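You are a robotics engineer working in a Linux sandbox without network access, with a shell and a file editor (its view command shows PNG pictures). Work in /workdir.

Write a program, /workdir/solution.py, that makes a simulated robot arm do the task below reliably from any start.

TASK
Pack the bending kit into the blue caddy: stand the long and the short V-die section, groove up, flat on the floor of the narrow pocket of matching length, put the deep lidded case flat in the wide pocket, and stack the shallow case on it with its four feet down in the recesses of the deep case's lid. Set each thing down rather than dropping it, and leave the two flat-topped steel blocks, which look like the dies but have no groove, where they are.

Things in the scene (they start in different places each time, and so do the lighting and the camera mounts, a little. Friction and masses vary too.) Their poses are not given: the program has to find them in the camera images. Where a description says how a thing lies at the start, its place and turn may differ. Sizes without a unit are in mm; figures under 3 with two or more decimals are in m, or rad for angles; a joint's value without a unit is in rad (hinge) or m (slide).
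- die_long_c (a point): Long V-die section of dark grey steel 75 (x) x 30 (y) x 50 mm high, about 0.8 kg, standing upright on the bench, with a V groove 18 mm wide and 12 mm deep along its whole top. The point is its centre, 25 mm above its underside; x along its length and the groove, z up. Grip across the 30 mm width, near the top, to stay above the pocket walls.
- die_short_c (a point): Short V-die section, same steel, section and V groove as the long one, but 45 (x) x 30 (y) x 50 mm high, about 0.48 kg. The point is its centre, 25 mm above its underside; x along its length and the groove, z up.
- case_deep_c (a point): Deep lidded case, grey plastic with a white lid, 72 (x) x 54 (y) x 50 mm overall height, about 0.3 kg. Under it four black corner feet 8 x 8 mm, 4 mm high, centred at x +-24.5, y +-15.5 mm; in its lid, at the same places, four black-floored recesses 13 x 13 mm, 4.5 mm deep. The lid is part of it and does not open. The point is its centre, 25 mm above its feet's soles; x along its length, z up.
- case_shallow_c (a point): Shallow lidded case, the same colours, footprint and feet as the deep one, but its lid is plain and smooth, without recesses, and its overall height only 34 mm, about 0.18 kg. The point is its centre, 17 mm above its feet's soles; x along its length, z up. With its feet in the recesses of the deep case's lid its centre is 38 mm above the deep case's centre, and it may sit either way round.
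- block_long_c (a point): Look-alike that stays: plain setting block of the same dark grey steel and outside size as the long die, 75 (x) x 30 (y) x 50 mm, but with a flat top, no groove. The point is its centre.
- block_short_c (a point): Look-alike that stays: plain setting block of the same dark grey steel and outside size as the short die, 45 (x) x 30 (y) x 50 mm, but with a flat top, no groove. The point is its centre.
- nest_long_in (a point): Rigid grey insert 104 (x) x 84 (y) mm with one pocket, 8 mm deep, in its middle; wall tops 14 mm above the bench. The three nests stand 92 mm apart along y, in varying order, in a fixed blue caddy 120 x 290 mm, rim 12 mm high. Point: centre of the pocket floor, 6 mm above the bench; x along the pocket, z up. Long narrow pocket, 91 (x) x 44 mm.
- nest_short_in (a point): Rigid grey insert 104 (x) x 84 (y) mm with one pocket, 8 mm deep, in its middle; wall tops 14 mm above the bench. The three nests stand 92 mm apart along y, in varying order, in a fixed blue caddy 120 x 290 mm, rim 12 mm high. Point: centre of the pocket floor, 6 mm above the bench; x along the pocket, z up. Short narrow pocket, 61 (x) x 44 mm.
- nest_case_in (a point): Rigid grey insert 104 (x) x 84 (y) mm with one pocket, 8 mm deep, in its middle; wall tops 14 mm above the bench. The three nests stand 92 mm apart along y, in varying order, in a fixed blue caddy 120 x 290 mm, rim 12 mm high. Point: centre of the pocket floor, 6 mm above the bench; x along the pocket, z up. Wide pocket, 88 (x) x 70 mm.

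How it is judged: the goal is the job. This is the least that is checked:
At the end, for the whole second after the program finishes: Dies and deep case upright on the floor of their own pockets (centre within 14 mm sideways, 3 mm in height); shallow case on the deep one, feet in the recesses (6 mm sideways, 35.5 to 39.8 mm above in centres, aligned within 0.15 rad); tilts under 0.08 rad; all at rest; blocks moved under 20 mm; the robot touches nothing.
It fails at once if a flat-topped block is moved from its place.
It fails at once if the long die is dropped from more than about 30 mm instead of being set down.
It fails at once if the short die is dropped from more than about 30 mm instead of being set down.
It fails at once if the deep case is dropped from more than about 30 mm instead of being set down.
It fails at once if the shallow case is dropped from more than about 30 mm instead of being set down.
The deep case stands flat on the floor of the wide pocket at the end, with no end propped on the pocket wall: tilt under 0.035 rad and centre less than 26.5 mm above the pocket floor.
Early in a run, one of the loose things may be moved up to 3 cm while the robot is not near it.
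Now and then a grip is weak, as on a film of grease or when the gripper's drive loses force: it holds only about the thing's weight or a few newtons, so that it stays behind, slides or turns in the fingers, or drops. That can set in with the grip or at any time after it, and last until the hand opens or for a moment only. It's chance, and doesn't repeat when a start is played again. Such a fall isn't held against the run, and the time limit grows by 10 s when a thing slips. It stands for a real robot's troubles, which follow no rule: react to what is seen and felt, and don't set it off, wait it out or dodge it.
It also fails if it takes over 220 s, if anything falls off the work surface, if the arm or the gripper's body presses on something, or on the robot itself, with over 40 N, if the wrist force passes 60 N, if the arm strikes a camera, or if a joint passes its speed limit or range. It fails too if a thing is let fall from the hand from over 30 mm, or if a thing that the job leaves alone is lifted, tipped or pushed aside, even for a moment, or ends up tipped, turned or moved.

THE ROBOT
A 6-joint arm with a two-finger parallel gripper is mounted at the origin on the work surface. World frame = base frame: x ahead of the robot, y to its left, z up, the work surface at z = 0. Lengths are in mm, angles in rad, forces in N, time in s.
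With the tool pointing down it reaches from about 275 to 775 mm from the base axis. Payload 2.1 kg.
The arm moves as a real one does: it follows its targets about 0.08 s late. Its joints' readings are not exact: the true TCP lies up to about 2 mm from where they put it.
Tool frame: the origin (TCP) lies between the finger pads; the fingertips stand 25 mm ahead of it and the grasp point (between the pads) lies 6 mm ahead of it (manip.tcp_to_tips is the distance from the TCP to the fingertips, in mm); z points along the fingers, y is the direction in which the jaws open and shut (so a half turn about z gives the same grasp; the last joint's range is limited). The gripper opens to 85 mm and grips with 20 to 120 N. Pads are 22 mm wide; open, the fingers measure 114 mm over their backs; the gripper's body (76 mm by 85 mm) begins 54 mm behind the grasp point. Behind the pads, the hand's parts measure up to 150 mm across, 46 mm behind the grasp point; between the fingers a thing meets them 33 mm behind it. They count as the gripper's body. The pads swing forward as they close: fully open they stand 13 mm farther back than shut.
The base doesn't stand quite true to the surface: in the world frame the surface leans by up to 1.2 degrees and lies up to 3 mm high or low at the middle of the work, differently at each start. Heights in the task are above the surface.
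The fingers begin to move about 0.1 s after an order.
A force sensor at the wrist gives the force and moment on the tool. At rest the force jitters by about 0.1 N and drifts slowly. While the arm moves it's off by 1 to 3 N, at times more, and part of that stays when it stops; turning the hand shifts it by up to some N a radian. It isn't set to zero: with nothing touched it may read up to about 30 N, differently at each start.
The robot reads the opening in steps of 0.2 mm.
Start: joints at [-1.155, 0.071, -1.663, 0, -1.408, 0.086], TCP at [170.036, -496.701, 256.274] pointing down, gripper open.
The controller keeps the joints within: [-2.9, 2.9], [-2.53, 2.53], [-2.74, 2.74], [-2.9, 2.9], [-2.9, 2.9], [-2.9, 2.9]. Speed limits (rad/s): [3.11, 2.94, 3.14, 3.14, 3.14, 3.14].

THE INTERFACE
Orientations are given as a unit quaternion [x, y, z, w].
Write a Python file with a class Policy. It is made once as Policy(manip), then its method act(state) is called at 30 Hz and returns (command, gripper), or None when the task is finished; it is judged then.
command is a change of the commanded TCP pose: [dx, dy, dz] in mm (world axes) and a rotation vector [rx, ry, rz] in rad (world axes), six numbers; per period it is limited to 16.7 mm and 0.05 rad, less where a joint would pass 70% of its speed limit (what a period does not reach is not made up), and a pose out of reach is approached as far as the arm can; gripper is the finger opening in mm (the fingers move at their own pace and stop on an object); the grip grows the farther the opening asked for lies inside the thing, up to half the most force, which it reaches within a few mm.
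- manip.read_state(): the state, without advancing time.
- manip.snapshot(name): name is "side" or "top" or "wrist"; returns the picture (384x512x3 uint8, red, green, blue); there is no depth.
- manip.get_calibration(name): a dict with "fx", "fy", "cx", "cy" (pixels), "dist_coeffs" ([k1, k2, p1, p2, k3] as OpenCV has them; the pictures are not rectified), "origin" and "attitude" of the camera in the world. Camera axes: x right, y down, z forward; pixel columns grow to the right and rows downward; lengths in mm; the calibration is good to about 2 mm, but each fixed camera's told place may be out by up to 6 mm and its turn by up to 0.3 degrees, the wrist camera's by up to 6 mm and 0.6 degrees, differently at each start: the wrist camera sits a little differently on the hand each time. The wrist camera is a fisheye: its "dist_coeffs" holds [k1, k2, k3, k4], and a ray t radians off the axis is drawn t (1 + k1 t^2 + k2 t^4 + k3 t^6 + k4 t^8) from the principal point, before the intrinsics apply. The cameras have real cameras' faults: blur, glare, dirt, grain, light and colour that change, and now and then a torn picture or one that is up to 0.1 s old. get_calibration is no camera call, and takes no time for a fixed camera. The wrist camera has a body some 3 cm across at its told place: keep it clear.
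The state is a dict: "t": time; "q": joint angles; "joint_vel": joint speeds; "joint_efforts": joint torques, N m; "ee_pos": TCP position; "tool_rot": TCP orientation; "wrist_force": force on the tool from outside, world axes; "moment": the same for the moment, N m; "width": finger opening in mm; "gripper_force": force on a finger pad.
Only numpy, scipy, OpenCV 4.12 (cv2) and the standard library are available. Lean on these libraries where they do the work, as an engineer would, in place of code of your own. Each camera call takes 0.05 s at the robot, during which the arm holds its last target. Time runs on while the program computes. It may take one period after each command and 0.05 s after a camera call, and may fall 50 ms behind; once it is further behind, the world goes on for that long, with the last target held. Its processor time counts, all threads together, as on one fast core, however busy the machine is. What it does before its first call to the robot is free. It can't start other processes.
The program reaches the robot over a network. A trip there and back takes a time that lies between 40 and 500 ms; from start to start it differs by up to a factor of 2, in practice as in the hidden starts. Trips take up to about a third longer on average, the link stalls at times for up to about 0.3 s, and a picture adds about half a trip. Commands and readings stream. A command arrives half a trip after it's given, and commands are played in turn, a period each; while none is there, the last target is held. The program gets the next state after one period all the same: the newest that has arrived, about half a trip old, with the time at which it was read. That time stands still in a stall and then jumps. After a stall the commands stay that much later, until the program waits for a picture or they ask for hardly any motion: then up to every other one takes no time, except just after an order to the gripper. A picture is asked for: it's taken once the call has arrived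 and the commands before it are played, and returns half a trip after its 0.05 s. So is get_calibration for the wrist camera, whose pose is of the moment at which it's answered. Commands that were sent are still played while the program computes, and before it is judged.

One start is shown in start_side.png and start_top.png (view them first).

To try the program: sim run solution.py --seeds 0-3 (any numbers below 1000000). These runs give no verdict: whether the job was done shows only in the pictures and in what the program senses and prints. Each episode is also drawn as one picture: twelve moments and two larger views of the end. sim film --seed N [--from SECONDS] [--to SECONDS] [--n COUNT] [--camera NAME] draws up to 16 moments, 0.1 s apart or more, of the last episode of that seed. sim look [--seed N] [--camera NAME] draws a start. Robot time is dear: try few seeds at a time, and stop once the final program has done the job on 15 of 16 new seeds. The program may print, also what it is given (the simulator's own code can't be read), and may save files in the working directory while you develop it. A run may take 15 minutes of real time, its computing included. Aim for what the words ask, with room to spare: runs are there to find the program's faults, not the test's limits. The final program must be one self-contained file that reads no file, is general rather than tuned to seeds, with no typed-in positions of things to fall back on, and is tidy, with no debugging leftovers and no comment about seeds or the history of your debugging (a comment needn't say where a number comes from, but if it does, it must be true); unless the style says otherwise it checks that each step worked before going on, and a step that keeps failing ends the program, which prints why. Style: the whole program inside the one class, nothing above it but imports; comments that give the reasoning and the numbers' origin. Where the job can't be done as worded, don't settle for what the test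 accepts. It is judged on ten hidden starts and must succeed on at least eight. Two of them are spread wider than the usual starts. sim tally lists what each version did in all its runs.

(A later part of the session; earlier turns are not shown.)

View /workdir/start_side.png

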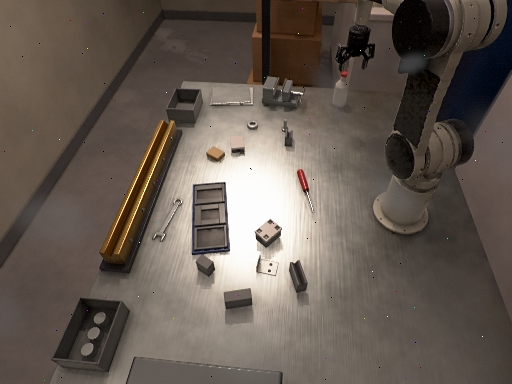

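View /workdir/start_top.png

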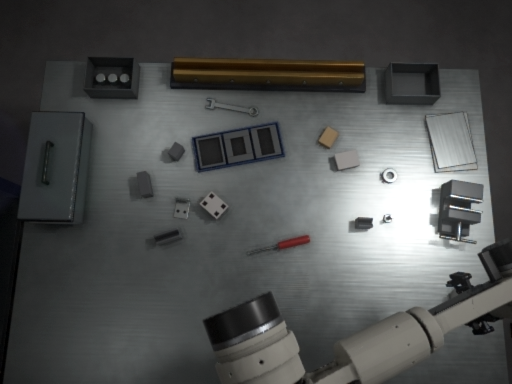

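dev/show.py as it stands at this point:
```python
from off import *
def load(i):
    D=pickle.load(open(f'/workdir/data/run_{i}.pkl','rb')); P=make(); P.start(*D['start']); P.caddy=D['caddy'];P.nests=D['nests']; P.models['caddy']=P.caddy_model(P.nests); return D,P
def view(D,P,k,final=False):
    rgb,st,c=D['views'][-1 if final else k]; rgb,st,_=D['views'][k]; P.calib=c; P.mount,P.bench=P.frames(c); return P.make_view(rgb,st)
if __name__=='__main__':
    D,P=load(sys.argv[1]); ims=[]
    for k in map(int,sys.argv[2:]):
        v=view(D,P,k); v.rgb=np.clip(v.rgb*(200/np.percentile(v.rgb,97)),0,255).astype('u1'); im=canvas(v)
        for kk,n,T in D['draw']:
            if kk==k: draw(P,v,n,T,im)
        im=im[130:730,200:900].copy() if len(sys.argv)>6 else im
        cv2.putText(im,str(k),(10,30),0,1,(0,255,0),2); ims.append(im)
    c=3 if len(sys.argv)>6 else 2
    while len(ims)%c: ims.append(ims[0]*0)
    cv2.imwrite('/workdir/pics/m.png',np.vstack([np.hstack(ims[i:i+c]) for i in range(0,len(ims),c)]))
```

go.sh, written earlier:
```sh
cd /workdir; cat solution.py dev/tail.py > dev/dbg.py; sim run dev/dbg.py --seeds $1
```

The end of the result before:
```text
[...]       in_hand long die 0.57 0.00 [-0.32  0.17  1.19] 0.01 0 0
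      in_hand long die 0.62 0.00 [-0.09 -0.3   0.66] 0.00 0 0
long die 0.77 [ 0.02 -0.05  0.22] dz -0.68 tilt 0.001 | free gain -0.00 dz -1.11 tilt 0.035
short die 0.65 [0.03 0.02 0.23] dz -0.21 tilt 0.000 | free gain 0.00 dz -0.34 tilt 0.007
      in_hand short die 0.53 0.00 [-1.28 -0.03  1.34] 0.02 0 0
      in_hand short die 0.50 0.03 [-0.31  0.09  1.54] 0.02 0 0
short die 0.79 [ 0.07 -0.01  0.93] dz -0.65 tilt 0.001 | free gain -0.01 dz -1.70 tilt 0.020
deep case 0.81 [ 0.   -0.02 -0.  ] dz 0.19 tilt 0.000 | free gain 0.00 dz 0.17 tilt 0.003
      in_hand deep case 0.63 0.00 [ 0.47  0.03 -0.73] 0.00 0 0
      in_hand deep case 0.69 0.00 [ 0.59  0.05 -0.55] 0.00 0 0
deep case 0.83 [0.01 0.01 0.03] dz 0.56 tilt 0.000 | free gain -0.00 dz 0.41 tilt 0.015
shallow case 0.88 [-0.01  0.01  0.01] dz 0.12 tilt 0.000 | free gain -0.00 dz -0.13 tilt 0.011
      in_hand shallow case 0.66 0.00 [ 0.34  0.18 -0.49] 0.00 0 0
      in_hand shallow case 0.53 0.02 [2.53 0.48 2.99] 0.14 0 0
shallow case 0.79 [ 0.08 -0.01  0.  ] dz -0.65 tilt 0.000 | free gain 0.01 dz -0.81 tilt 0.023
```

```bash
cd /workdir; cat > dev/inject.py <<'E'


_B2 = Policy
class Policy(_B2):
    """Test only: lets go of parts in mid-carry."""
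    DROP = {"long die": 55, "short die": 45, "deep case": 50}
    def place(s, name):
        s._count = s.DROP.pop(name, None)
        yield from super().place(name)
    def act(s, st):
        r = super().act(st)
        c = getattr(s, '_count', None)
        if c is not None and r is not None:
            s._count = c - 1
            if -8 < c <= 0:
                return r[0], s.grip.width + 2.0
            if c <= -8: s._count = None
        return r
E
cat > dev/goinj.sh <<'E'
cd /workdir; cat solution.py dev/tail.py dev/inject.py > dev/inj.py; sim run dev/inj.py --seeds $1
E
sh dev/goinj.sh 14-15 | grep -v "cand \|calib\|orders\|gripped"
```

```bash
cd /workdir; sh dev/go.sh 16-19 | grep -v "calib\|orders\|gripped"
```

```text
seed 14: ran (55.68 s, 9.08 s of it while the program computed)
  peaks (forces smoothed over 0.04 s; joint_speed as a share of its limit): {'wrist_N': 9.5, 'joint_speed': 0.56}
  printed:
    RUN 5
     37.0 v13 locate long die 0.60 [ 385.68 -374.47   23.43] [-0.73 -0.16 -1.57] [0.59 0.54 0.53 0.67 0.68]
     37.0 v13 in_place long die [-257.87 -296.65   -7.57] 0.00 2.59
     40.9 v14 in_hand long die 0.48 -0.00 [2.47 0.56 1.14] 0.12 59.72 [ 12.22   9.6  -13.18]
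     43.6 v14 lost [553.69 -65.23 117.9 ]
     43.6 s  long die fell from the fingers
     46.9 v16 locate long die 0.32 [ 625.61 -101.88   22.15] [ 72.08 -36.87  -2.85] [0.24 0.59 0.1  0.29 0.87]
     52.2 v19 search long die 0.55 [472.61 -92.94  37.58] [-1. -0. -0.] [0.6  0.68 0.65 0.3  0.66]
     52.2 v19 in_place long die [-112.09  -40.6     6.58] 1.57 1.61
    Stopped at 52 s: the long die has fallen over
seed 15: ran (112.53 s, 11.22 s of it while the program computed)
  peaks (forces smoothed over 0.04 s; joint_speed as a share of its limit): {'wrist_N': 31.11, 'joint_speed': 0.61}
  printed:
    RUN 6
     37.1 v13 locate long die 0.73 [ 351.06 -430.8    25.29] [-0.23  0.19  0.29] [0.54 0.84 0.85 0.68 0.77]
     37.1 v13 in_place long die [  -7.44 -479.95   -5.71] 0.00 0.28
     41.0 v14 in_hand long die 0.58 -0.01 [-0.1   0.53  0.24] 0.01 60.02 [-4.51 -3.65  1.3 ]
     43.7 v14 lost [ 448.15 -101.65  118.01]
     43.7 s  long die fell from the fingers
     46.9 v16 locate long die 0.71 [ 421.45 -143.33   25.82] [-26.69 -41.89   0.82] [0.79 0.69 0.72 0.75 0.62]
     46.9 v16 in_place long die [ -16.45 -184.13   -5.18] 0.00 -3.12
     51.1 v17 in_hand long die 0.59 0.00 [-0.24  0.46  1.37] 0.01 59.68 [-4.73 -4.11  1.  ]
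     54.0 v18 in_hand long die 0.65 0.00 [ 0.2   0.26 -0.22] 0.01 59.78 [-4.31 -3.6   1.42]
     57.4 v18 touch True [ 0.11 -0.13  0.53] -0.54 19.87
     61.2 v20 locate long die 0.79 [486.67  29.2   31.37] [ 0.03 -0.37 -0.16] [0.68 0.79 0.91 0.78 0.82]
     61.2 v20 in_place long die [ 0.28 -0.45  0.37] 0.00 0.01
     61.2 s  long die is in place
     66.2 v22 locate short die 0.75 [638.49 224.24  25.11] [ 0.05 -0.4   0.11] [0.92 0.67 0.6  0.67 0.94]
     66.2 v22 in_place short die [ 94.45 136.08  -5.89] 0.00 1.87
     70.0 v23 in_hand short die 0.64 0.00 [ 0.16 -0.06  1.14] 0.00 61.01 [-4.25 -3.95  4.59]
     72.3 v23 lost [562.84 160.89 117.23]
     72.3 s  short die fell from the fingers
     75.5 v25 locate short die 0.63 [579.42 191.78  24.39] [16.45 30.74 -0.61] [0.81 0.75 0.4  0.76 0.53]
     75.5 v25 in_place short die [46.2  89.01 -6.61] 0.00 0.54
     79.6 v26 in_hand short die 0.50 0.00 [ 0.22  0.02 -1.51] 0.01 59.79 [-4.28 -3.55  4.13]
     82.5 v27 in_hand short die 0.51 -0.00 [ 0.36  0.12 -1.26] 0.01 59.61 [-4.05 -3.71  4.56]
     86.3 v27 touch True [ 0.17 -0.15 -0.51] -1.70 15.68
     90.1 v29 locate short die 0.79 [511.31 117.87  30.78] [ 0.01 -0.34  0.29] [0.78 0.78 0.77 0.79 0.86]
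     90.1 v29 in_place short die [ 0.33 -0.42 -0.22] 0.00 -3.13
     90.1 s  short die is in place
     94.5 v31 locate deep case 0.83 [ 499.7  -348.79   26.63] [-0.24 -0.19  1.63] [0.64 0.93 0.82 0.86 0.92]
     94.5 v31 in_place deep case [ 113.86 -269.2    -4.37] 0.00 2.82
     98.3 v32 in_hand deep case 0.69 0.00 [-0.08 -0.02 -0.  ] 0.01 63.21 [-4.61 -3.5   5.9 ]
    100.9 v32 lost [462.92 -61.48 114.32]
    100.9 s  deep case fell from the fingers
    103.8 v34 locate deep case 0.41 [462.35 -70.91  23.66] [-0.36 -9.58 -1.34] [0.38 0.49 0.95 0.09 0.73]
    109.0 v37 search deep case 0.49 [466.7  -58.97  34.13] [-0.01  1.    0.05] [0.63 0.61 0.59 0.38 0.61]
    109.0 v37 in_place deep case [4.6  1.26 3.13] 1.52 -3.14
    Stopped at 108 s: the deep case has fallen over
seed 14 drawn, picture: /workdir/pics/film_13_14.png
seed 15 drawn, picture: /workdir/pics/film_13_15.png
2 run
```

```text
seed 16: ran (148.57 s, 13.97 s of it while the program computed)
  peaks (forces smoothed over 0.04 s; joint_speed as a share of its limit): {'wrist_N': 13.07, 'joint_speed': 0.57}
  printed:
    RUN 9
     30.6 v11 cand * deep case 0.75 [ 635.14 -334.23] 1.69 [0.57 0.79 0.74 0.9  0.8 ]
     30.6 v11 cand * shallow case 0.64 [ 554.71 -235.15] 0.59 [0.66 0.72 0.7  0.5 ]
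     30.6 v11 cand * long block 0.67 [423.3  249.23] 0.19 [0.67 0.63 0.77 0.6 ]
     30.6 v11 cand * short die 0.55 [646.05 308.23] 2.90 [0.74 0.66 0.61 0.72 0.24]
     30.6 v11 cand * short block 0.58 [ 404.48 -252.27] 3.01 [0.61 0.68 0.5  0.54]
     30.6 v11 cand * long die 0.38 [524.48 379.53] 1.56 [0.31 0.62 0.29 0.36 0.4 ]
     30.6 v11 cand * long die 0.30 [401.42 104.94] 2.88 [0.3  0.34 0.32 0.42 0.19]
     30.6 v11 cand * long die 0.20 [ 571.13 -434.77] 0.01 [0.26 0.51 0.3  0.14 0.06]
     30.6 v11 cand * long die 0.11 [ 404.06 -451.86] -0.01 [0.17 0.48 0.11 0.04 0.04]
     54.9 v21 cand * deep case 0.83 [ 634.71 -334.23] 1.69 [0.85 0.77 0.87 0.89 0.76]
     54.9 v21 cand * shallow case 0.66 [ 554.01 -235.4 ] 0.60 [0.68 0.56 0.74 0.69]
     54.9 v21 cand * long die 0.62 [526.59 379.68] 1.65 [0.62 0.5  0.63 0.7  0.7 ]
     54.9 v21 cand * short die 0.64 [645.57 308.27] 2.91 [0.7  0.74 0.66 0.75 0.41]
     54.9 v21 cand * short block 0.68 [ 404.01 -251.58] 3.01 [0.72 0.7  0.64 0.67]
     54.9 v21 cand * long block 0.63 [423.65 249.03] 0.19 [0.63 0.61 0.65 0.64]
     65.3 v23 locate long die 0.79 [526.38 379.81  24.88] [ 0.22  0.12 -0.12] [0.83 0.8  0.68 0.77 0.87]
     65.3 v23 in_place long die [-100.53  287.63   -6.12] 0.00 1.74
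     69.5 v24 in_hand long die 0.56 0.00 [ 0.57 -0.16 -0.56] 0.00 60.39 [10.17 -2.13  3.26]
     73.7 v25 in_hand long die 0.53 0.02 [-0.26 -0.12  2.08] 0.01 60.21 [10.51 -2.69  3.38]
     78.3 v25 touch True [ 0.2  -0.2  -0.18] -1.43 18.19
     82.5 v27 locate long die 0.67 [601.22  83.89  30.4 ] [-0.   -0.29 -0.43] [0.55 0.68 0.69 0.65 0.78]
     82.5 v27 in_place long die [ 0.27 -0.48 -0.6 ] 0.00 0.00
     82.5 s  long die is in place
     86.6 v29 locate short die 0.63 [645.62 308.38  25.05] [-0.03  0.36  0.05] [0.65 0.63 0.74 0.54 0.61]
     86.6 v29 in_place short die [ 24.57 411.06  -5.95] 0.00 2.98
     90.8 v30 in_hand short die 0.50 0.07 [-1.42 -0.13  0.77] 0.05 60.79 [10.26 -3.06  6.25]
     95.0 v31 in_hand short die 0.50 0.03 [-1.34 -0.01  0.66] 0.08 60.66 [10.39 -2.72  6.13]
     99.9 v31 touch True [ 0.14 -0.2  -0.05] -1.33 16.71
    104.2 v33 locate short die 0.72 [584.94 -99.28  30.53] [ 0.11 -0.19 -0.42] [0.68 0.66 0.75 0.7  0.85]
    104.2 v33 in_place short die [ 0.31 -0.37 -0.47] 0.00 0.02
    104.2 s  short die is in place
    108.9 v35 locate deep case 0.84 [ 634.5  -334.69   26.1 ] [-0.34 -0.58  1.1 ] [0.73 0.9  0.81 0.89 0.89]
    108.9 v35 in_place deep case [  70.57 -322.45   -4.9 ] 0.00 1.78
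    113.0 v36 in_hand deep case 0.70 0.00 [ 0.27  0.   -0.54] 0.01 63.21 [ 9.93 -2.64  8.78]
    116.9 v37 in_hand deep case 0.67 0.00 [ 0.38 -0.   -0.67] 0.01 63.25 [10.15 -2.32  8.74]
    121.3 v37 touch True [ 0.14 -0.17  0.67] -0.77 15.35
    125.6 v39 locate deep case 0.83 [592.93  -7.68  31.52] [-0.05 -0.26 -0.15] [0.9  0.77 0.78 0.85 0.89]
    125.6 v39 in_place deep case [ 0.14 -0.42  0.52] 0.00 -0.00
    125.6 s  deep case is in place
    129.8 v41 locate shallow case 0.76 [ 554.35 -235.33   16.24] [ 0.19  0.05 -0.76] [0.71 0.62 0.9  0.86]
    129.8 v41 in_place shallow case [ -18.2  -230.18  -53.29] 0.00 0.68
    133.8 v42 in_hand shallow case 0.62 0.00 [-0.26  0.19  0.17] 0.01 62.91 [10.74 -2.69  9.86]
    136.8 v43 in_hand shallow case 0.62 0.04 [2.   0.42 6.73] 0.29 62.93 [10.55 -2.76  9.61]
    142.3 v43 touch True [ 0.31 -0.12 -1.5 ] -3.01 13.01
    146.6 v45 locate shallow case 0.86 [593.12  -8.51  68.5 ] [-0.15 -0.71  0.48] [0.95 0.68 0.89 0.96]
    146.6 v45 in_place shallow case [ 0.26 -0.81 -1.02] 0.00 0.00
    146.6 s  shallow case is in place
    146.6 s  done
seed 17: ran (112.67 s, 9.16 s of it while the program computed)
  peaks (forces smoothed over 0.04 s; joint_speed as a share of its limit): {'wrist_N': 10.86, 'joint_speed': 0.59}
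  printed:
    RUN 8
     28.3 v11 cand * deep case 0.82 [ 646.27 -234.81] 1.52 [0.8  0.79 0.85 0.86 0.78]
     28.3 v11 cand * shallow case 0.71 [ 482.28 -282.42] 0.05 [0.71 0.53 0.78 0.87]
     28.3 v11 cand * long die 0.69 [408.15 373.83] 2.90 [0.45 0.69 0.76 0.82 0.83]
     28.3 v11 cand * short die 0.63 [ 429.99 -145.65] 0.92 [0.57 0.72 0.49 0.8  0.61]
     28.3 v11 cand * long block 0.62 [563.34 389.24] 0.18 [0.51 0.62 0.68 0.67]
     28.3 v11 cand * short block 0.61 [519.03 279.75] 0.50 [0.59 0.71 0.47 0.68]
     38.1 v13 locate long die 0.76 [407.43 373.84  26.57] [-0.67 -0.13  1.57] [0.81 0.79 0.64 0.76 0.84]
     38.1 v13 in_place long die [-219.33  447.23   -4.43] 0.00 2.98
     41.8 v14 in_hand long die 0.56 0.03 [ 0.53 -0.07 -1.78] 0.00 59.69 [ 23.64   3.99 -15.01]
     46.3 v15 in_hand long die 0.63 -0.01 [-0.04  0.04  0.71] 0.00 59.70 [ 24.19   3.29 -15.09]
     50.2 v15 touch True [ 0.21 -0.03  0.  ] -1.13 17.51
     54.0 v17 locate long die 0.75 [592.07 -89.03  31.25] [ 0.03 -0.1   0.24] [0.77 0.61 0.77 0.78 0.86]
     54.0 v17 in_place long die [ 0.27 -0.12  0.25] 0.00 3.14
     54.0 s  long die is in place
     57.8 v19 locate short die 0.66 [ 430.23 -145.95   25.83] [ 0.24 -0.25  0.83] [0.77 0.65 0.54 0.71 0.64]
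     57.8 v19 in_place short die [-156.73 -253.28   -5.17] 0.00 1.00
     61.5 v20 in_hand short die 0.54 0.01 [ 0.9   0.32 -0.77] 0.00 59.48 [ 24.13   3.34 -12.54]
     65.0 v21 in_hand short die 0.61 -0.01 [0.69 0.07 0.1 ] 0.01 59.49 [ 24.06   3.07 -12.09]
     68.7 v21 touch True [0.24 0.03 0.39] -0.91 12.89
     72.5 v23 locate short die 0.74 [606.61  94.32  30.79] [ 0.42 -0.27 -0.6 ] [0.75 0.7  0.78 0.78 0.72]
     72.5 v23 in_place short die [ 0.7  -0.19 -0.21] 0.00 -0.00
     72.5 s  short die is in place
     76.9 v25 locate deep case 0.83 [ 645.58 -235.4    24.77] [-0.69 -0.58 -0.23] [0.71 0.83 0.88 0.88 0.86]
     76.9 v25 in_place deep case [  64.85 -233.96   -6.23] 0.00 1.59
     80.7 v26 in_hand deep case 0.68 0.00 [ 0.48  0.1  -0.5 ] 0.00 63.21 [ 24.11   3.33 -10.43]
     84.5 v27 in_hand deep case 0.69 0.00 [ 0.63  0.15 -0.61] 0.00 63.27 [ 23.87   3.64 -10.27]
     88.3 v27 touch True [ 0.19 -0.04  0.13] -1.03 11.76
     92.1 v29 locate deep case 0.87 [599.42   2.59  31.67] [ 0.35 -0.21  0.54] [0.8  0.93 0.82 0.86 0.94]
     92.1 v29 in_place deep case [ 0.57 -0.2   0.67] 0.00 -3.14
     92.1 s  deep case is in place
     96.1 v31 locate shallow case 0.84 [ 482.71 -282.67   16.66] [ 0.2  -0.2  -0.34] [0.9  0.7  0.95 0.82]
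     96.1 v31 in_place shallow case [ 95.73 292.97 -53.01] 0.00 -3.03
     99.7 v32 in_hand shallow case 0.59 0.02 [-0.09  0.19  2.08] 0.01 62.90 [24.03  3.37 -9.5 ]
    102.9 v33 in_hand shallow case 0.49 0.02 [1.56 0.12 2.46] 0.10 62.91 [24.27  3.39 -9.28]
    107.0 v33 touch True [ 0.29  0.05 -1.34] -2.64 11.00
    110.8 v35 locate shallow case 0.83 [599.9    2.23  68.64] [ 0.16 -0.42  0.31] [0.91 0.61 0.91 0.95]
    110.8 v35 in_place shallow case [-0.5   0.33 -1.03] 0.00 -3.14
    110.8 s  shallow case is in place
    110.8 s  done
seed 18: ran (117.27 s, 9.24 s of it while the program computed)
  peaks (forces smoothed over 0.04 s; joint_speed as a share of its limit): {'wrist_N': 14.77, 'joint_speed': 0.64}
  printed:
    RUN 7
     29.6 v11 cand * deep case 0.68 [483.24 446.38] 0.25 [0.74 0.56 0.67 0.78 0.67]
     29.6 v11 cand * shallow case 0.85 [ 644.79 -297.95] 2.90 [0.86 0.87 0.92 0.76]
     29.6 v11 cand * long die 0.63 [ 426.82 -197.2 ] 2.38 [0.77 0.74 0.47 0.61 0.6 ]
     29.6 v11 cand * short die 0.62 [460.8  130.71] 1.08 [0.68 0.59 0.66 0.65 0.51]
     29.6 v11 cand * short block 0.60 [518.86 301.01] 2.94 [0.52 0.59 0.78 0.53]
     29.6 v11 cand * long block 0.54 [ 528.61 -259.76] 0.08 [0.46 0.63 0.63 0.47]
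     37.8 v13 locate long die 0.72 [ 426.73 -197.43   25.1 ] [-0.18 -0.18  0.1 ] [0.68 0.75 0.86 0.61 0.74]
     37.8 v13 in_place long die [ -72.31 -226.94   -5.9 ] 0.00 2.63
     41.8 v14 in_hand long die 0.56 0.01 [ 0.28  0.08 -0.81] 0.00 59.66 [-10.08 -17.52  -7.01]
     45.1 v15 in_hand long die 0.51 0.06 [-0.62  0.81  2.94] 0.01 59.69 [-10.34 -17.12  -6.39]
     49.2 v15 touch True [ 0.21 -0.17 -0.38] -1.75 21.03
     53.4 v17 locate long die 0.73 [552.6    4.37  31.08] [ 0.01 -0.38  0.46] [0.73 0.71 0.79 0.66 0.75]
     53.4 v17 in_place long die [ 0.37 -0.48  0.08] 0.00 -0.00
     53.4 s  long die is in place
     57.8 v19 locate short die 0.75 [461.04 130.27  23.17] [ 0.26 -0.47 -1.83] [0.79 0.83 0.66 0.78 0.69]
     57.8 v19 in_place short die [-119.2   -84.8    -7.83] 0.00 1.33
     61.9 v20 in_hand short die 0.50 0.00 [ 0.45  0.39 -1.07] 0.01 59.47 [ -9.96 -17.39  -3.65]
     65.6 v21 in_hand short die 0.45 0.00 [ 0.1   0.24 -0.73] 0.02 59.50 [-10.24 -17.69  -3.32]
     70.9 v21 touch True [ 0.24 -0.15 -2.05] -3.32 11.64
     74.8 v23 locate short die 0.69 [597.99 182.93  29.93] [ 0.35 -0.25  0.98] [0.69 0.75 0.75 0.63 0.65]
     74.8 v23 in_place short die [ 0.7  -0.24 -1.07] 0.00 0.01
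     74.8 s  short die is in place
     78.9 v25 locate deep case 0.83 [483.08 446.49  25.54] [0.06 0.04 0.54] [0.89 0.73 0.84 0.87 0.83]
     78.9 v25 in_place deep case [-175.19  319.21   -5.46] 0.00 0.49
     82.8 v26 in_hand deep case 0.61 -0.00 [ 0.21  0.25 -0.01] 0.01 63.24 [-10.12 -17.93  -1.94]
     86.8 v27 in_hand deep case 0.69 0.01 [ 0.42  0.14 -0.85] 0.01 63.28 [ -9.94 -17.52  -1.79]
     90.5 v27 touch True [ 0.13 -0.19  0.49] -0.93 17.17
     94.6 v29 locate deep case 0.87 [575.04  93.68  31.43] [ 0.04 -0.26 -0.05] [0.8  0.88 0.9  0.88 0.91]
     94.6 v29 in_place deep case [ 0.28 -0.4   0.43] 0.00 -3.14
     94.6 s  deep case is in place
     98.9 v31 locate shallow case 0.73 [ 644.13 -298.71   16.7 ] [-0.89 -0.85 -0.3 ] [0.67 0.69 0.86 0.69]
     98.9 v31 in_place shallow case [-162.23  363.9   -52.74] 0.00 0.00
    102.8 v32 in_hand shallow case 0.57 0.03 [-0.22  0.6   1.26] 0.00 62.99 [-10.26 -17.65  -0.61]
    106.5 v33 in_hand shallow case 0.60 0.03 [2.38 0.31 2.06] 0.13 63.01 [-10.31 -17.84  -0.14]
    111.1 v33 touch True [ 0.26 -0.15 -1.38] -2.85 12.12
    115.3 v35 locate shallow case 0.86 [575.48  93.21  68.08] [ 0.15 -0.31  0.03] [0.91 0.77 0.86 0.91]
    115.3 v35 in_place shallow case [-0.54  0.35 -1.35] 0.00 -3.14
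    115.3 s  shallow case is in place
    115.3 s  done
seed 19: ran (131.98 s, 8.91 s of it while the program computed)
  peaks (forces smoothed over 0.04 s; joint_speed as a share of its limit): {'wrist_N': 15.83, 'joint_speed': 0.6}
  printed:
    RUN 10
     31.7 v11 cand * deep case 0.69 [ 547.57 -318.3 ] 2.15 [0.78 0.67 0.56 0.83 0.64]
     31.7 v11 cand * shallow case 0.84 [ 667.24 -266.87] 1.60 [0.8  0.84 0.86 0.86]
     31.7 v11 cand * long die 0.68 [ 361.38 -396.46] 1.77 [0.82 0.54 0.75 0.72 0.62]
     31.7 v11 cand * long block 0.66 [433.03 211.9 ] 2.78 [0.68 0.59 0.67 0.72]
     31.7 v11 cand * short die 0.60 [608.34 269.58] 1.76 [0.53 0.49 0.75 0.83 0.47]
     31.7 v11 cand * short block 0.51 [ 367.91 -273.75] 2.51 [0.56 0.32 0.5  0.74]
     40.8 v13 locate long die 0.70 [ 360.85 -396.86   24.07] [-0.16  0.07 -0.93] [0.71 0.71 0.67 0.73 0.67]
     40.8 v13 in_place long die [ -62.4  -538.     -6.93] 0.00 2.03
     45.1 v14 in_hand long die 0.51 0.03 [2.38 0.43 0.03] 0.10 59.55 [ -7.72 -19.43  13.31]
     50.2 v15 in_hand long die 0.54 0.07 [ 0.45 -0.06 -3.05] 0.01 59.61 [ -7.33 -19.41  13.23]
     55.9 v15 touch True [ 0.22 -0.09 -1.42] -2.83 14.55
     60.3 v17 locate long die 0.71 [560.75 106.32  30.4 ] [ 0.05 -0.21  0.82] [0.57 0.75 0.8  0.67 0.79]
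     60.3 v17 in_place long die [ 0.37 -0.21 -0.6 ] 0.00 -0.00
     60.3 s  long die is in place
     65.9 v19 locate short die 0.77 [608.79 268.2   24.4 ] [ 0.44 -0.61 -0.6 ] [0.81 0.61 0.83 0.8  0.82]
     65.9 v19 in_place short die [  4.84 352.58  -6.6 ] 0.00 2.02
     70.3 v20 in_hand short die 0.49 -0.01 [-0.1   0.24  1.01] 0.01 60.82 [ -7.14 -19.35  15.21]
     75.0 v21 in_hand short die 0.47 0.06 [-1.34  0.27  3.46] 0.01 60.55 [ -7.54 -18.89  14.98]
     80.1 v21 touch True [ 0.23 -0.22 -0.55] -1.83 19.83
     84.7 v23 locate short die 0.72 [513.17 -71.71  28.71] [ 0.11 -0.38 -1.75] [0.65 0.7  0.77 0.73 0.75]
     84.7 v23 in_place short die [ 0.51 -0.5  -2.29] 0.00 3.13
     84.7 s  short die is in place
     89.0 v25 locate deep case 0.88 [ 547.56 -318.3    25.92] [-0.06 -0.07  0.92] [0.78 0.89 0.92 0.91 0.89]
     89.0 v25 in_place deep case [  97.6  -321.77   -5.08] 0.00 2.41
     93.5 v26 in_hand deep case 0.67 0.00 [ 0.25  0.07 -0.84] 0.01 63.21 [ -7.12 -19.01  16.6 ]
     97.5 v27 in_hand deep case 0.69 0.00 [ 0.46  0.02 -1.11] 0.00 63.24 [ -7.92 -19.24  17.07]
    102.3 v27 touch True [ 0.24 -0.13  0.36] -1.04 15.66
    107.1 v29 locate deep case 0.84 [536.93  17.35  31.77] [ 0.04 -0.28  0.41] [0.65 0.93 0.94 0.9  0.81]
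    107.1 v29 in_place deep case [ 0.4  -0.32  0.77] 0.00 -3.14
    107.1 s  deep case is in place
    111.8 v31 locate shallow case 0.88 [ 667.16 -266.34   16.76] [-0.14  0.46 -0.24] [0.73 0.95 0.92 0.95]
    111.8 v31 in_place shallow case [-198.97  240.51  -53.01] 0.00 -1.29
    116.2 v32 in_hand shallow case 0.65 -0.00 [0.09 0.18 0.27] 0.00 62.95 [ -7.77 -19.24  17.77]
    119.6 v33 in_hand shallow case 0.62 0.02 [2.09 0.04 1.57] 0.09 63.00 [ -7.65 -19.4   17.64]
    125.3 v33 touch True [ 0.29 -0.19 -1.61] -3.07 14.28
    130.0 v35 locate shallow case 0.87 [537.48  17.03  68.71] [ 0.24 -0.12  0.56] [0.94 0.7  0.91 0.95]
    130.0 v35 in_place shallow case [-0.61  0.16 -1.05] 0.00 -3.14
    130.0 s  shallow case is in place
    130.0 s  done
seed 16 drawn, picture: /workdir/pics/film_17_16.png
seed 17 drawn, picture: /workdir/pics/film_17_17.png
seed 18 drawn, picture: /workdir/pics/film_17_18.png
seed 19 drawn, picture: /workdir/pics/film_17_19.png
4 run
```

```bash
cd /workdir; python3 dev/show.py 5 15 17 18 19; cp pics/m.png pics/m2.png; python3 dev/show.py 6 33 35 36 37
```

View /workdir/pics/m2.png

View /workdir/pics/m.png

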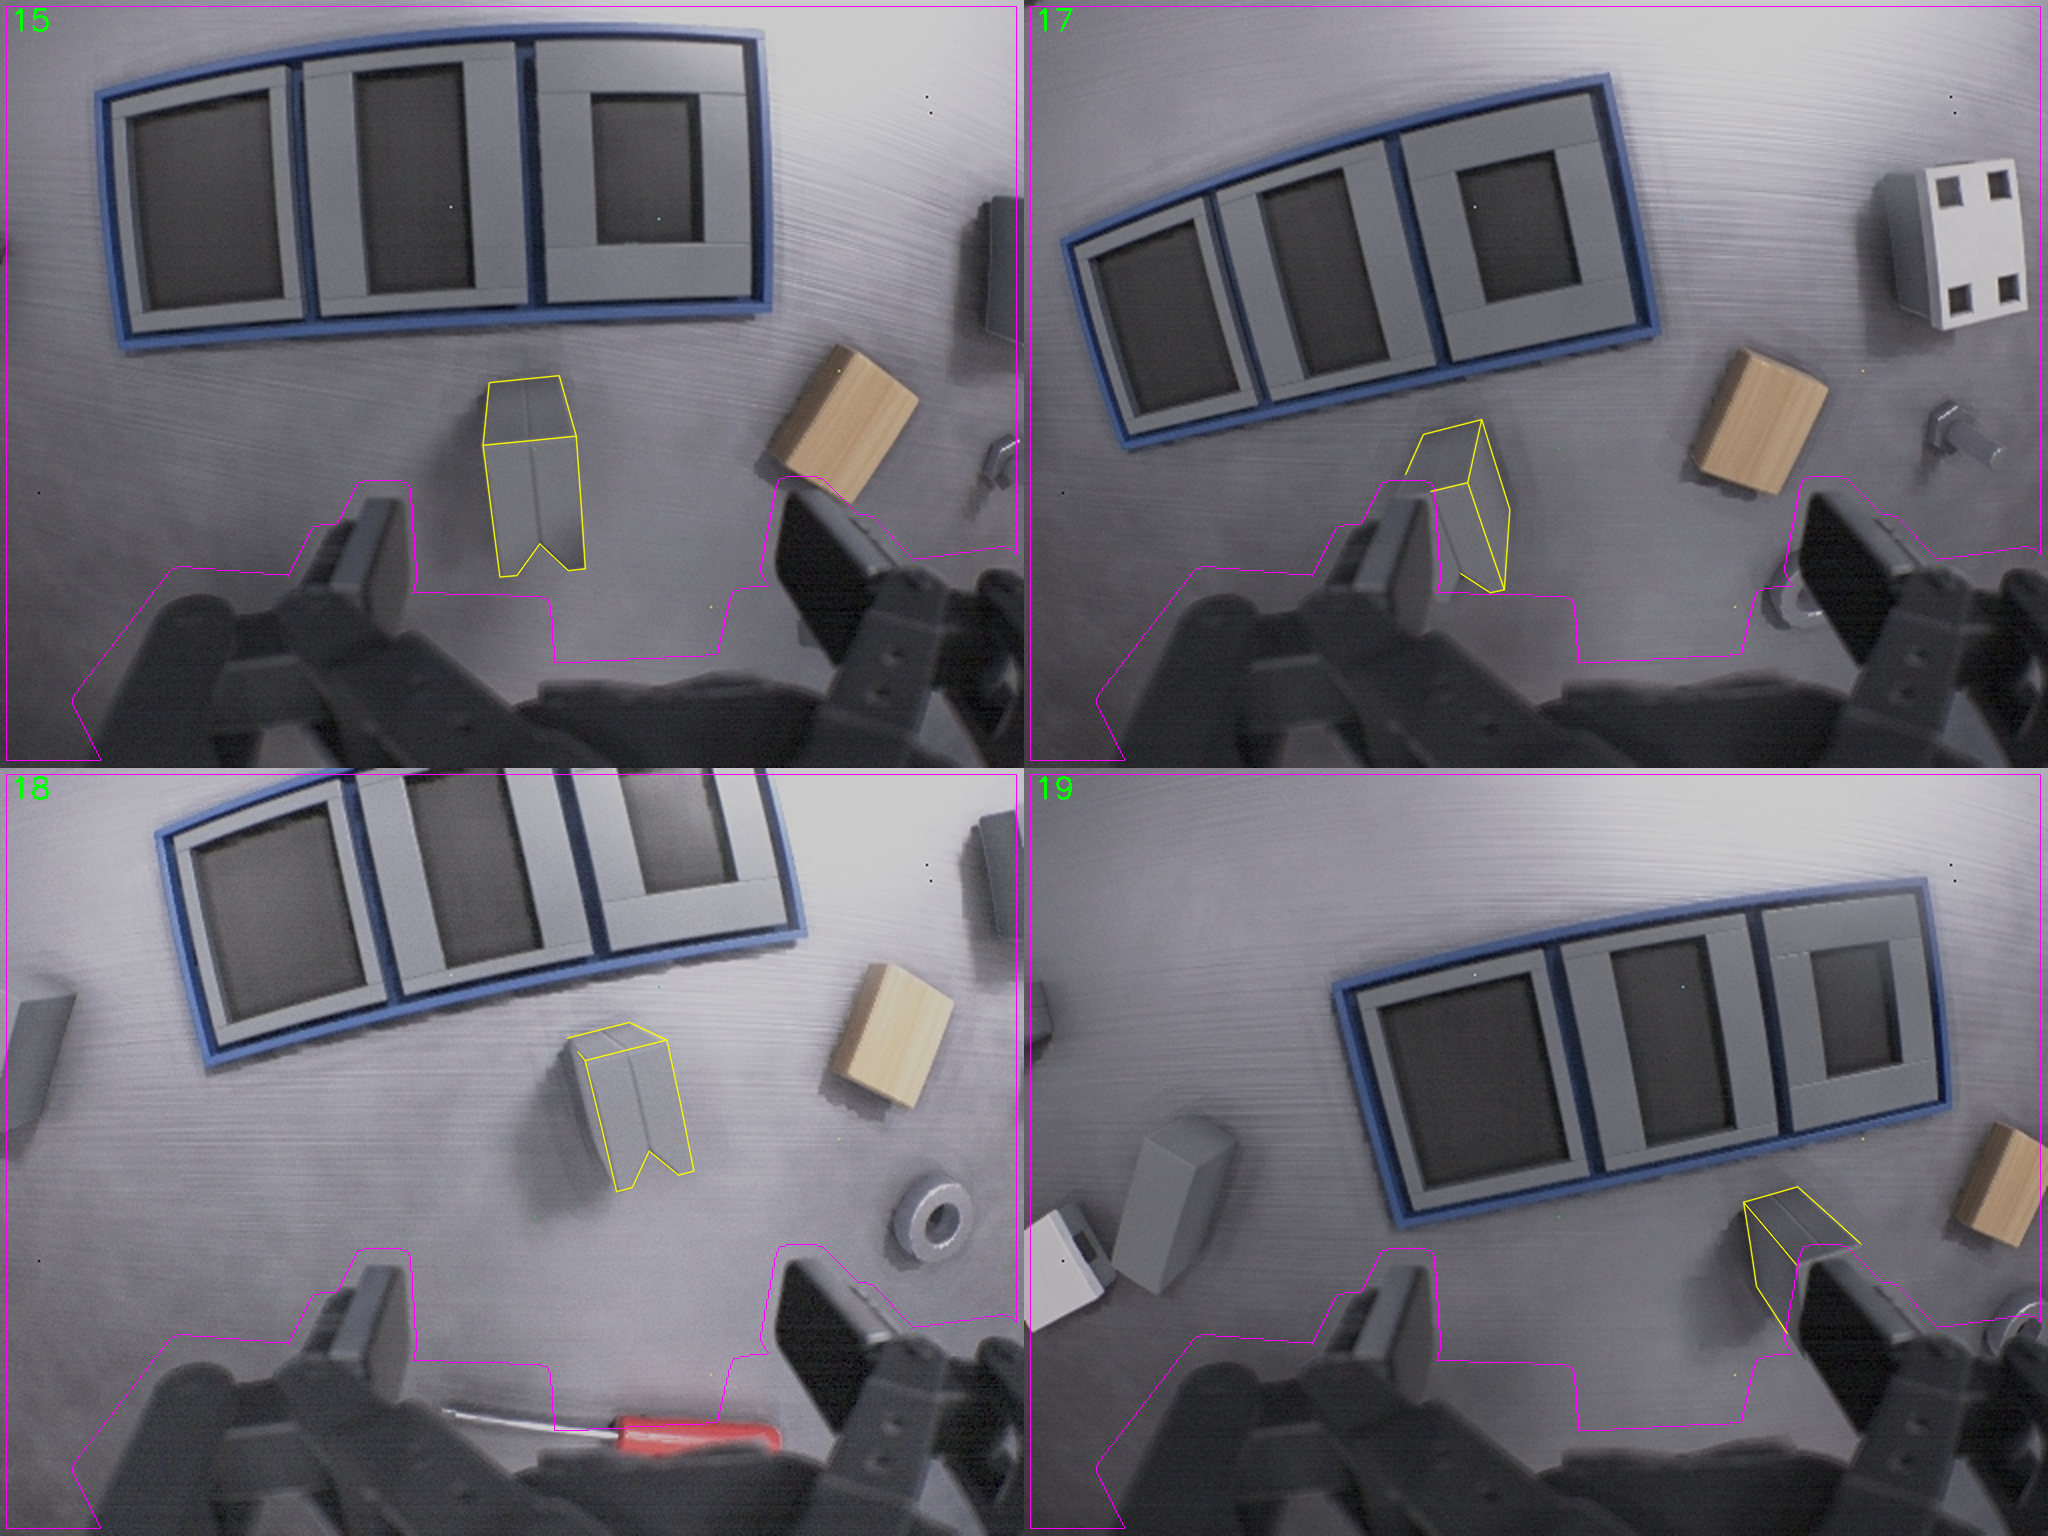

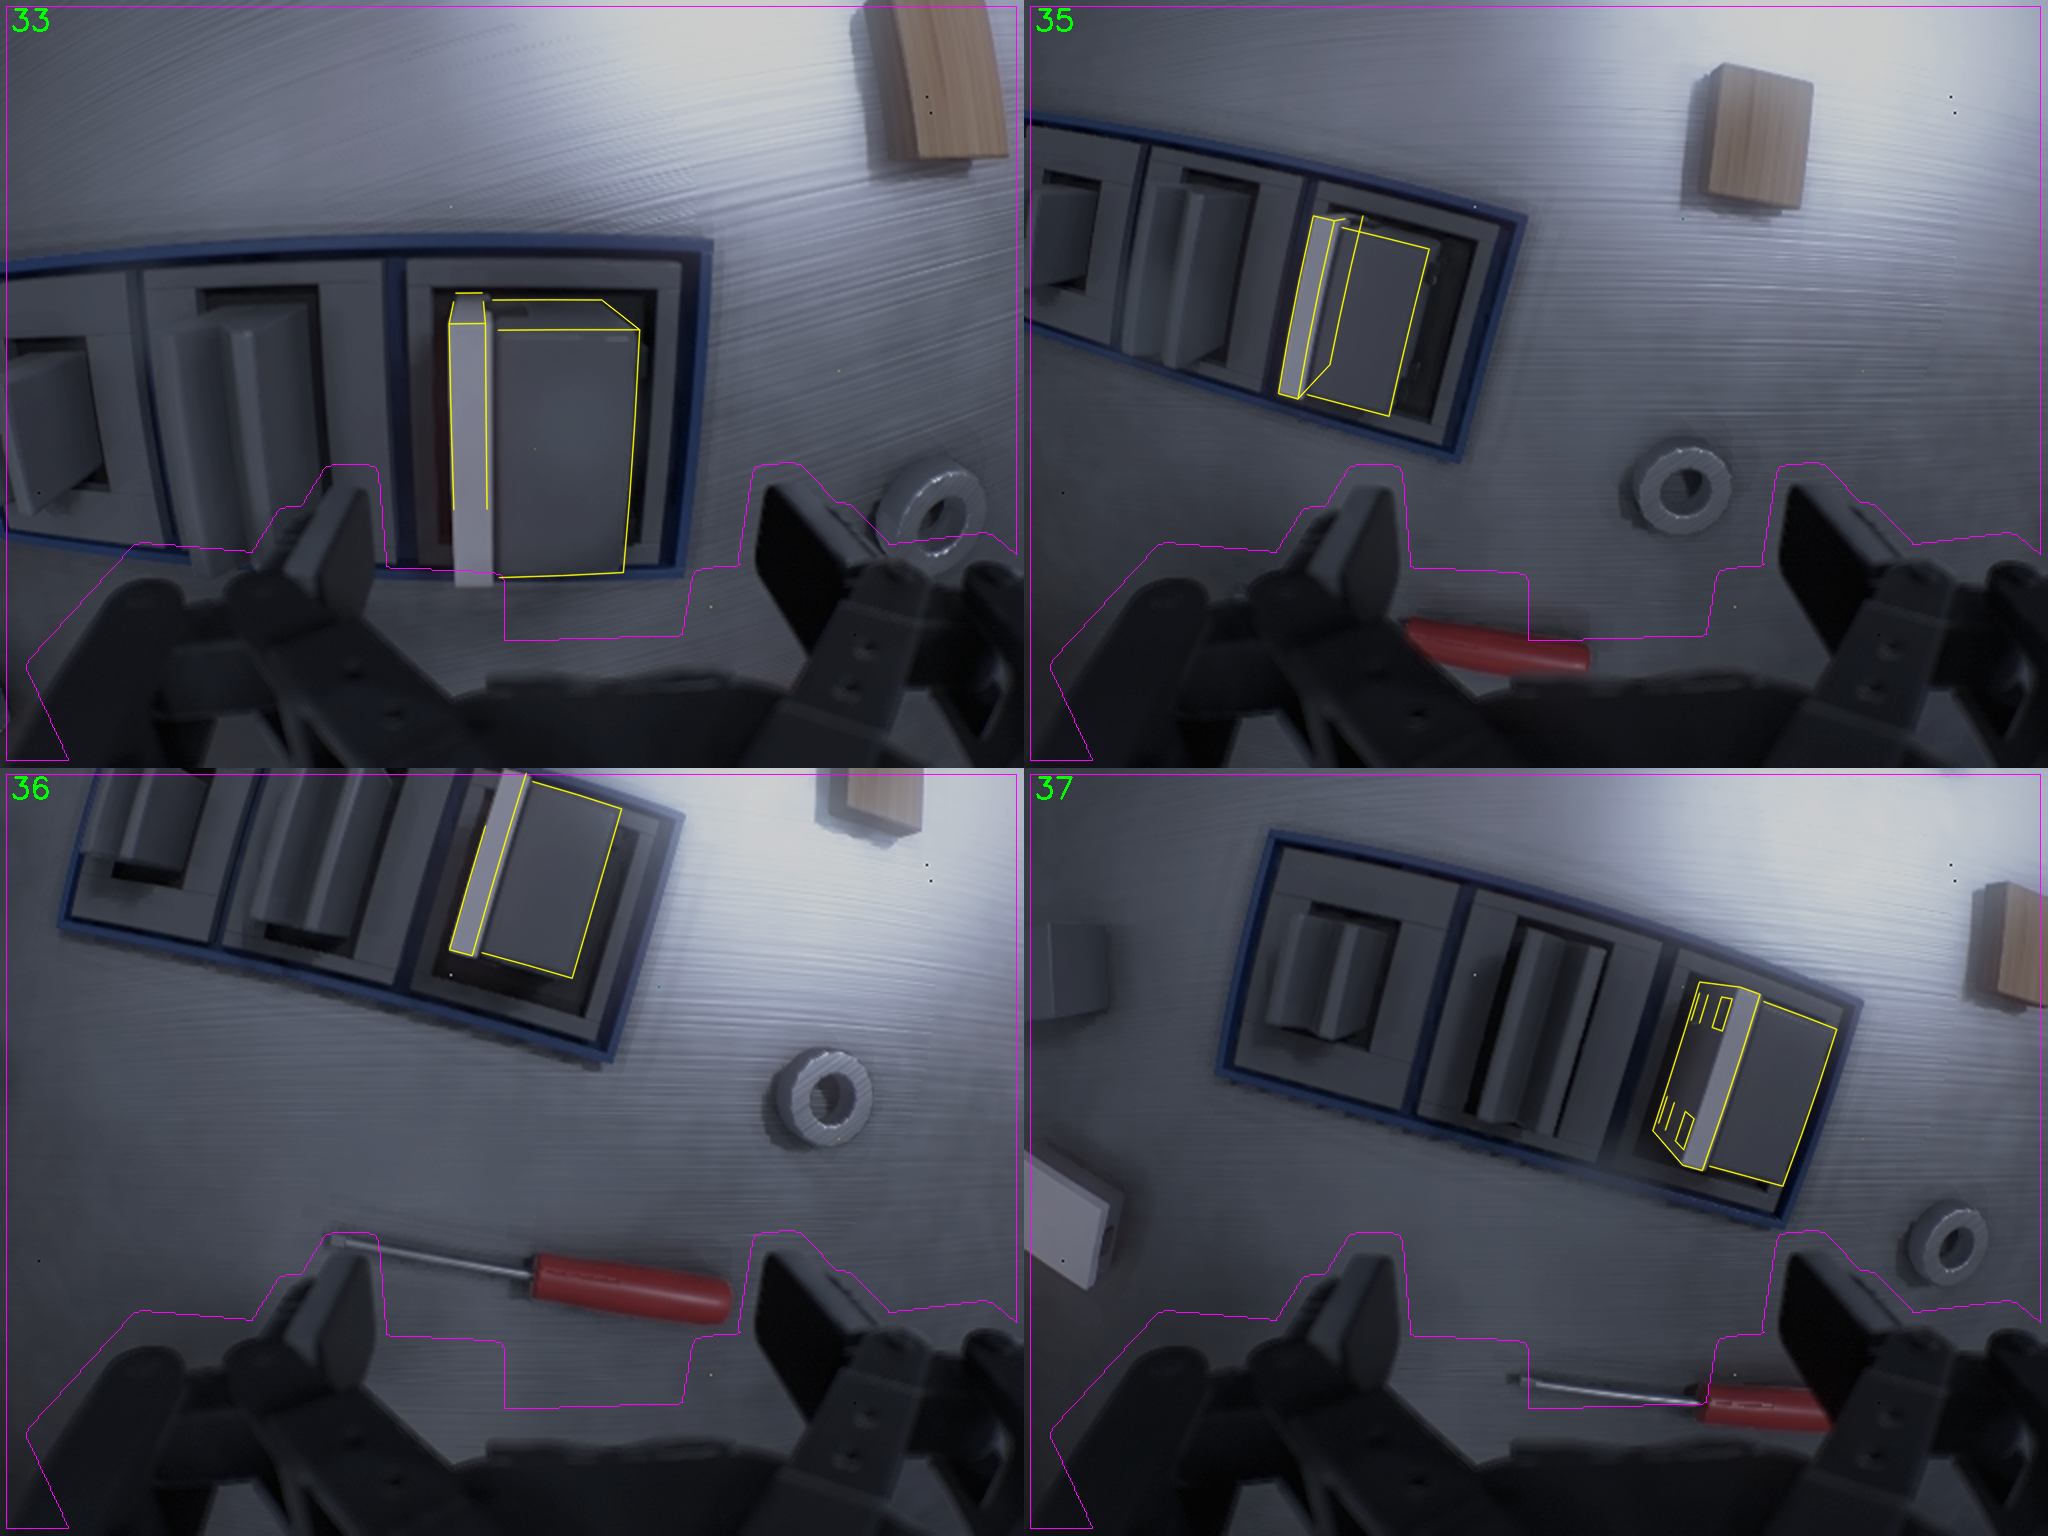

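```bash
cd /workdir; cat > dev/t6.py <<'E'
from show import *
import multiprocessing as mp
def one(r):
    D,P=load(r); P.note=lambda *a:0
    V=[view(D,P,k) for k in range(4,12)]; view(D,P,12); out=[]
    known={'caddy':P.caddy}
    for n in P.ORDER:
        tr=[T for k,nn,T in D['draw'] if nn==n]
        if not tr: continue
        tr=tr[0]; M=P.models[n]; h=P.SIZE[n][2]
        E=P.edge_map(V,h,P.AREA,2); s='%d %-13s true %.2f'%(r,n,P.score(V,M,P.fit(V,M,tr,(1,1,1,0,0,.02))))
        for hp in (0,1):
            if hp: E.field=E.field-cv2.blur(E.field,(9,9))
            C=[c for c in P.candidates(E,M,P.pose((0,0,h/2)),np.arange(0,np.pi,np.pi/36)) if not P.overlap(n,c[1],known)]
            k=[i for i,c in enumerate(C) if np.linalg.norm(c[1][:2,3]-tr[:2,3])<8]
            if k:
                T=C[k[0]][1]; s+=' | rank %d %.2f/%.2f d %.1f dyaw %.2f fit %.2f %.2f'%(k[0],C[k[0]][0],C[9][0],np.linalg.norm(T[:2,3]-tr[:2,3]),(P.yaw_of(T)-P.yaw_of(tr)+1.57)%np.pi-1.57,P.score(V,M,P.fit(V,M,T,(4,4,1.5,0,0,.1),reaches=(4,2))),P.score(V,M,P.fit(V,M,T,(4,4,1.5,0,0,.1),reaches=(4,2.5,1.5))))
            else: s+=' | none'
        out.append(s)
    return '\n'.join(out)
with mp.Pool(4) as p: print('\n'.join(p.map(one,range(1,11))))
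E
python3 dev/t6.py
```

```text
1 long die      true 0.62 | rank 1 0.32/0.20 d 2.2 dyaw 0.04 fit 0.62 0.63 | rank 1 0.17/0.13 d 2.2 dyaw 0.04 fit 0.62 0.63
1 short die     true 0.64 | rank 1 0.32/0.19 d 1.2 dyaw 0.03 fit 0.64 0.64 | rank 1 0.18/0.13 d 1.2 dyaw 0.03 fit 0.64 0.64
1 deep case     true 0.62 | rank 0 0.39/0.12 d 1.8 dyaw 0.04 fit 0.63 0.63 | rank 0 0.29/0.09 d 1.8 dyaw 0.04 fit 0.63 0.63
1 shallow case  true 0.55 | rank 0 0.58/0.18 d 1.0 dyaw 0.01 fit 0.55 0.55 | rank 0 0.38/0.13 d 1.0 dyaw 0.01 fit 0.55 0.55
2 long die      true 0.67 | rank 0 0.42/0.22 d 2.7 dyaw -0.02 fit 0.69 0.69 | rank 0 0.25/0.14 d 2.7 dyaw -0.02 fit 0.69 0.69
2 short die     true 0.63 | rank 1 0.32/0.19 d 3.1 dyaw -0.04 fit 0.63 0.63 | rank 1 0.20/0.14 d 3.1 dyaw 0.04 fit 0.62 0.63
2 deep case     true 0.56 | rank 0 0.38/0.15 d 0.8 dyaw -0.03 fit 0.56 0.56 | rank 0 0.29/0.10 d 0.8 dyaw -0.03 fit 0.56 0.56
2 shallow case  true 0.69 | rank 0 0.57/0.21 d 1.1 dyaw -0.01 fit 0.74 0.74 | rank 0 0.38/0.14 d 1.1 dyaw -0.01 fit 0.74 0.74
3 long die      true 0.65 | rank 1 0.32/0.19 d 1.5 dyaw -0.04 fit 0.65 0.65 | rank 1 0.17/0.13 d 1.5 dyaw -0.04 fit 0.65 0.65
3 short die     true 0.59 | rank 1 0.25/0.18 d 1.2 dyaw 0.01 fit 0.59 0.59 | rank 3 0.13/0.12 d 1.2 dyaw 0.01 fit 0.59 0.59
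3 deep case     true 0.77 | rank 0 0.41/0.14 d 1.5 dyaw 0.00 fit 0.77 0.78 | rank 0 0.30/0.11 d 1.5 dyaw 0.00 fit 0.77 0.78
3 shallow case  true 0.65 | rank 0 0.56/0.20 d 1.4 dyaw 0.03 fit 0.66 0.67 | rank 0 0.33/0.12 d 1.4 dyaw 0.03 fit 0.66 0.67
4 long die      true 0.65 | rank 1 0.36/0.19 d 0.9 dyaw 0.02 fit 0.65 0.65 | rank 1 0.20/0.13 d 0.9 dyaw 0.02 fit 0.65 0.65
4 short die     true 0.63 | rank 0 0.33/0.17 d 0.5 dyaw -0.03 fit 0.63 0.63 | rank 0 0.20/0.13 d 0.5 dyaw -0.03 fit 0.63 0.63
4 deep case     true 0.76 | rank 0 0.40/0.16 d 1.7 dyaw 0.00 fit 0.76 0.76 | rank 0 0.29/0.10 d 1.5 dyaw 0.00 fit 0.76 0.76
4 shallow case  true 0.60 | rank 0 0.48/0.19 d 0.4 dyaw 0.00 fit 0.61 0.61 | rank 0 0.32/0.14 d 0.4 dyaw 0.00 fit 0.61 0.61
5 long die      true 0.65 | rank 3 0.26/0.19 d 0.6 dyaw -0.01 fit 0.66 0.66 | rank 10 0.13/0.13 d 0.6 dyaw -0.01 fit 0.66 0.66
6 long die      true 0.72 | rank 1 0.33/0.20 d 1.2 dyaw -0.01 fit 0.72 0.72 | rank 1 0.19/0.12 d 1.2 dyaw -0.01 fit 0.72 0.72
6 short die     true 0.73 | rank 0 0.27/0.18 d 0.5 dyaw 0.06 fit 0.74 0.74 | rank 1 0.18/0.13 d 0.5 dyaw 0.06 fit 0.74 0.74
6 deep case     true 0.64 | rank 0 0.49/0.16 d 0.8 dyaw -0.01 fit 0.64 0.64 | rank 0 0.37/0.11 d 0.8 dyaw -0.01 fit 0.64 0.64
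7 long die      true 0.63 | rank 1 0.35/0.18 d 1.4 dyaw -0.03 fit 0.63 0.63 | rank 2 0.18/0.13 d 0.9 dyaw 0.06 fit 0.63 0.63
7 short die     true 0.59 | rank 0 0.27/0.19 d 1.1 dyaw -0.03 fit 0.60 0.60 | rank 0 0.16/0.13 d 1.1 dyaw -0.03 fit 0.60 0.60
7 deep case     true 0.69 | rank 0 0.47/0.14 d 1.2 dyaw 0.01 fit 0.69 0.69 | rank 0 0.34/0.09 d 1.2 dyaw 0.01 fit 0.69 0.69
7 shallow case  true 0.85 | rank 0 0.58/0.19 d 0.7 dyaw -0.02 fit 0.85 0.85 | rank 0 0.39/0.12 d 0.7 dyaw -0.02 fit 0.85 0.85
8 long die      true 0.70 | rank 1 0.39/0.22 d 2.6 dyaw -0.02 fit 0.70 0.70 | rank 1 0.23/0.14 d 2.6 dyaw -0.02 fit 0.70 0.70
8 short die     true 0.63 | rank 1 0.28/0.19 d 0.2 dyaw 0.03 fit 0.63 0.63 | rank 2 0.17/0.14 d 0.2 dyaw 0.03 fit 0.63 0.63
8 deep case     true 0.83 | rank 0 0.47/0.15 d 1.5 dyaw -0.03 fit 0.83 0.83 | rank 0 0.37/0.10 d 1.5 dyaw -0.03 fit 0.83 0.83
8 shallow case  true 0.73 | rank 0 0.63/0.23 d 1.0 dyaw 0.05 fit 0.74 0.73 | rank 0 0.43/0.17 d 1.0 dyaw 0.05 fit 0.74 0.73
9 long die      true 0.60 | rank 1 0.26/0.20 d 2.4 dyaw -0.08 fit 0.38 0.39 | rank 3 0.14/0.13 d 2.4 dyaw -0.08 fit 0.38 0.39
9 short die     true 0.57 | rank 1 0.29/0.19 d 2.4 dyaw -0.01 fit 0.57 0.57 | rank 1 0.19/0.13 d 2.4 dyaw 0.08 fit 0.57 0.57
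9 deep case     true 0.74 | rank 0 0.39/0.13 d 1.7 dyaw -0.03 fit 0.75 0.75 | rank 0 0.31/0.09 d 1.7 dyaw -0.03 fit 0.75 0.75
9 shallow case  true 0.65 | rank 0 0.56/0.20 d 0.8 dyaw 0.02 fit 0.64 0.63 | rank 0 0.34/0.14 d 0.8 dyaw 0.02 fit 0.64 0.63
10 long die      true 0.69 | rank 0 0.34/0.23 d 1.2 dyaw -0.03 fit 0.69 0.69 | rank 0 0.21/0.14 d 1.2 dyaw -0.03 fit 0.69 0.69
10 short die     true 0.59 | rank 0 0.28/0.18 d 2.0 dyaw -0.02 fit 0.59 0.59 | rank 3 0.15/0.13 d 2.0 dyaw -0.02 fit 0.59 0.59
10 deep case     true 0.69 | rank 0 0.45/0.15 d 0.5 dyaw 0.03 fit 0.69 0.69 | rank 0 0.33/0.12 d 0.5 dyaw 0.03 fit 0.69 0.69
10 shallow case  true 0.84 | rank 0 0.48/0.20 d 1.2 dyaw -0.02 fit 0.84 0.84 | rank 0 0.33/0.13 d 1.2 dyaw -0.02 fit 0.84 0.84
```

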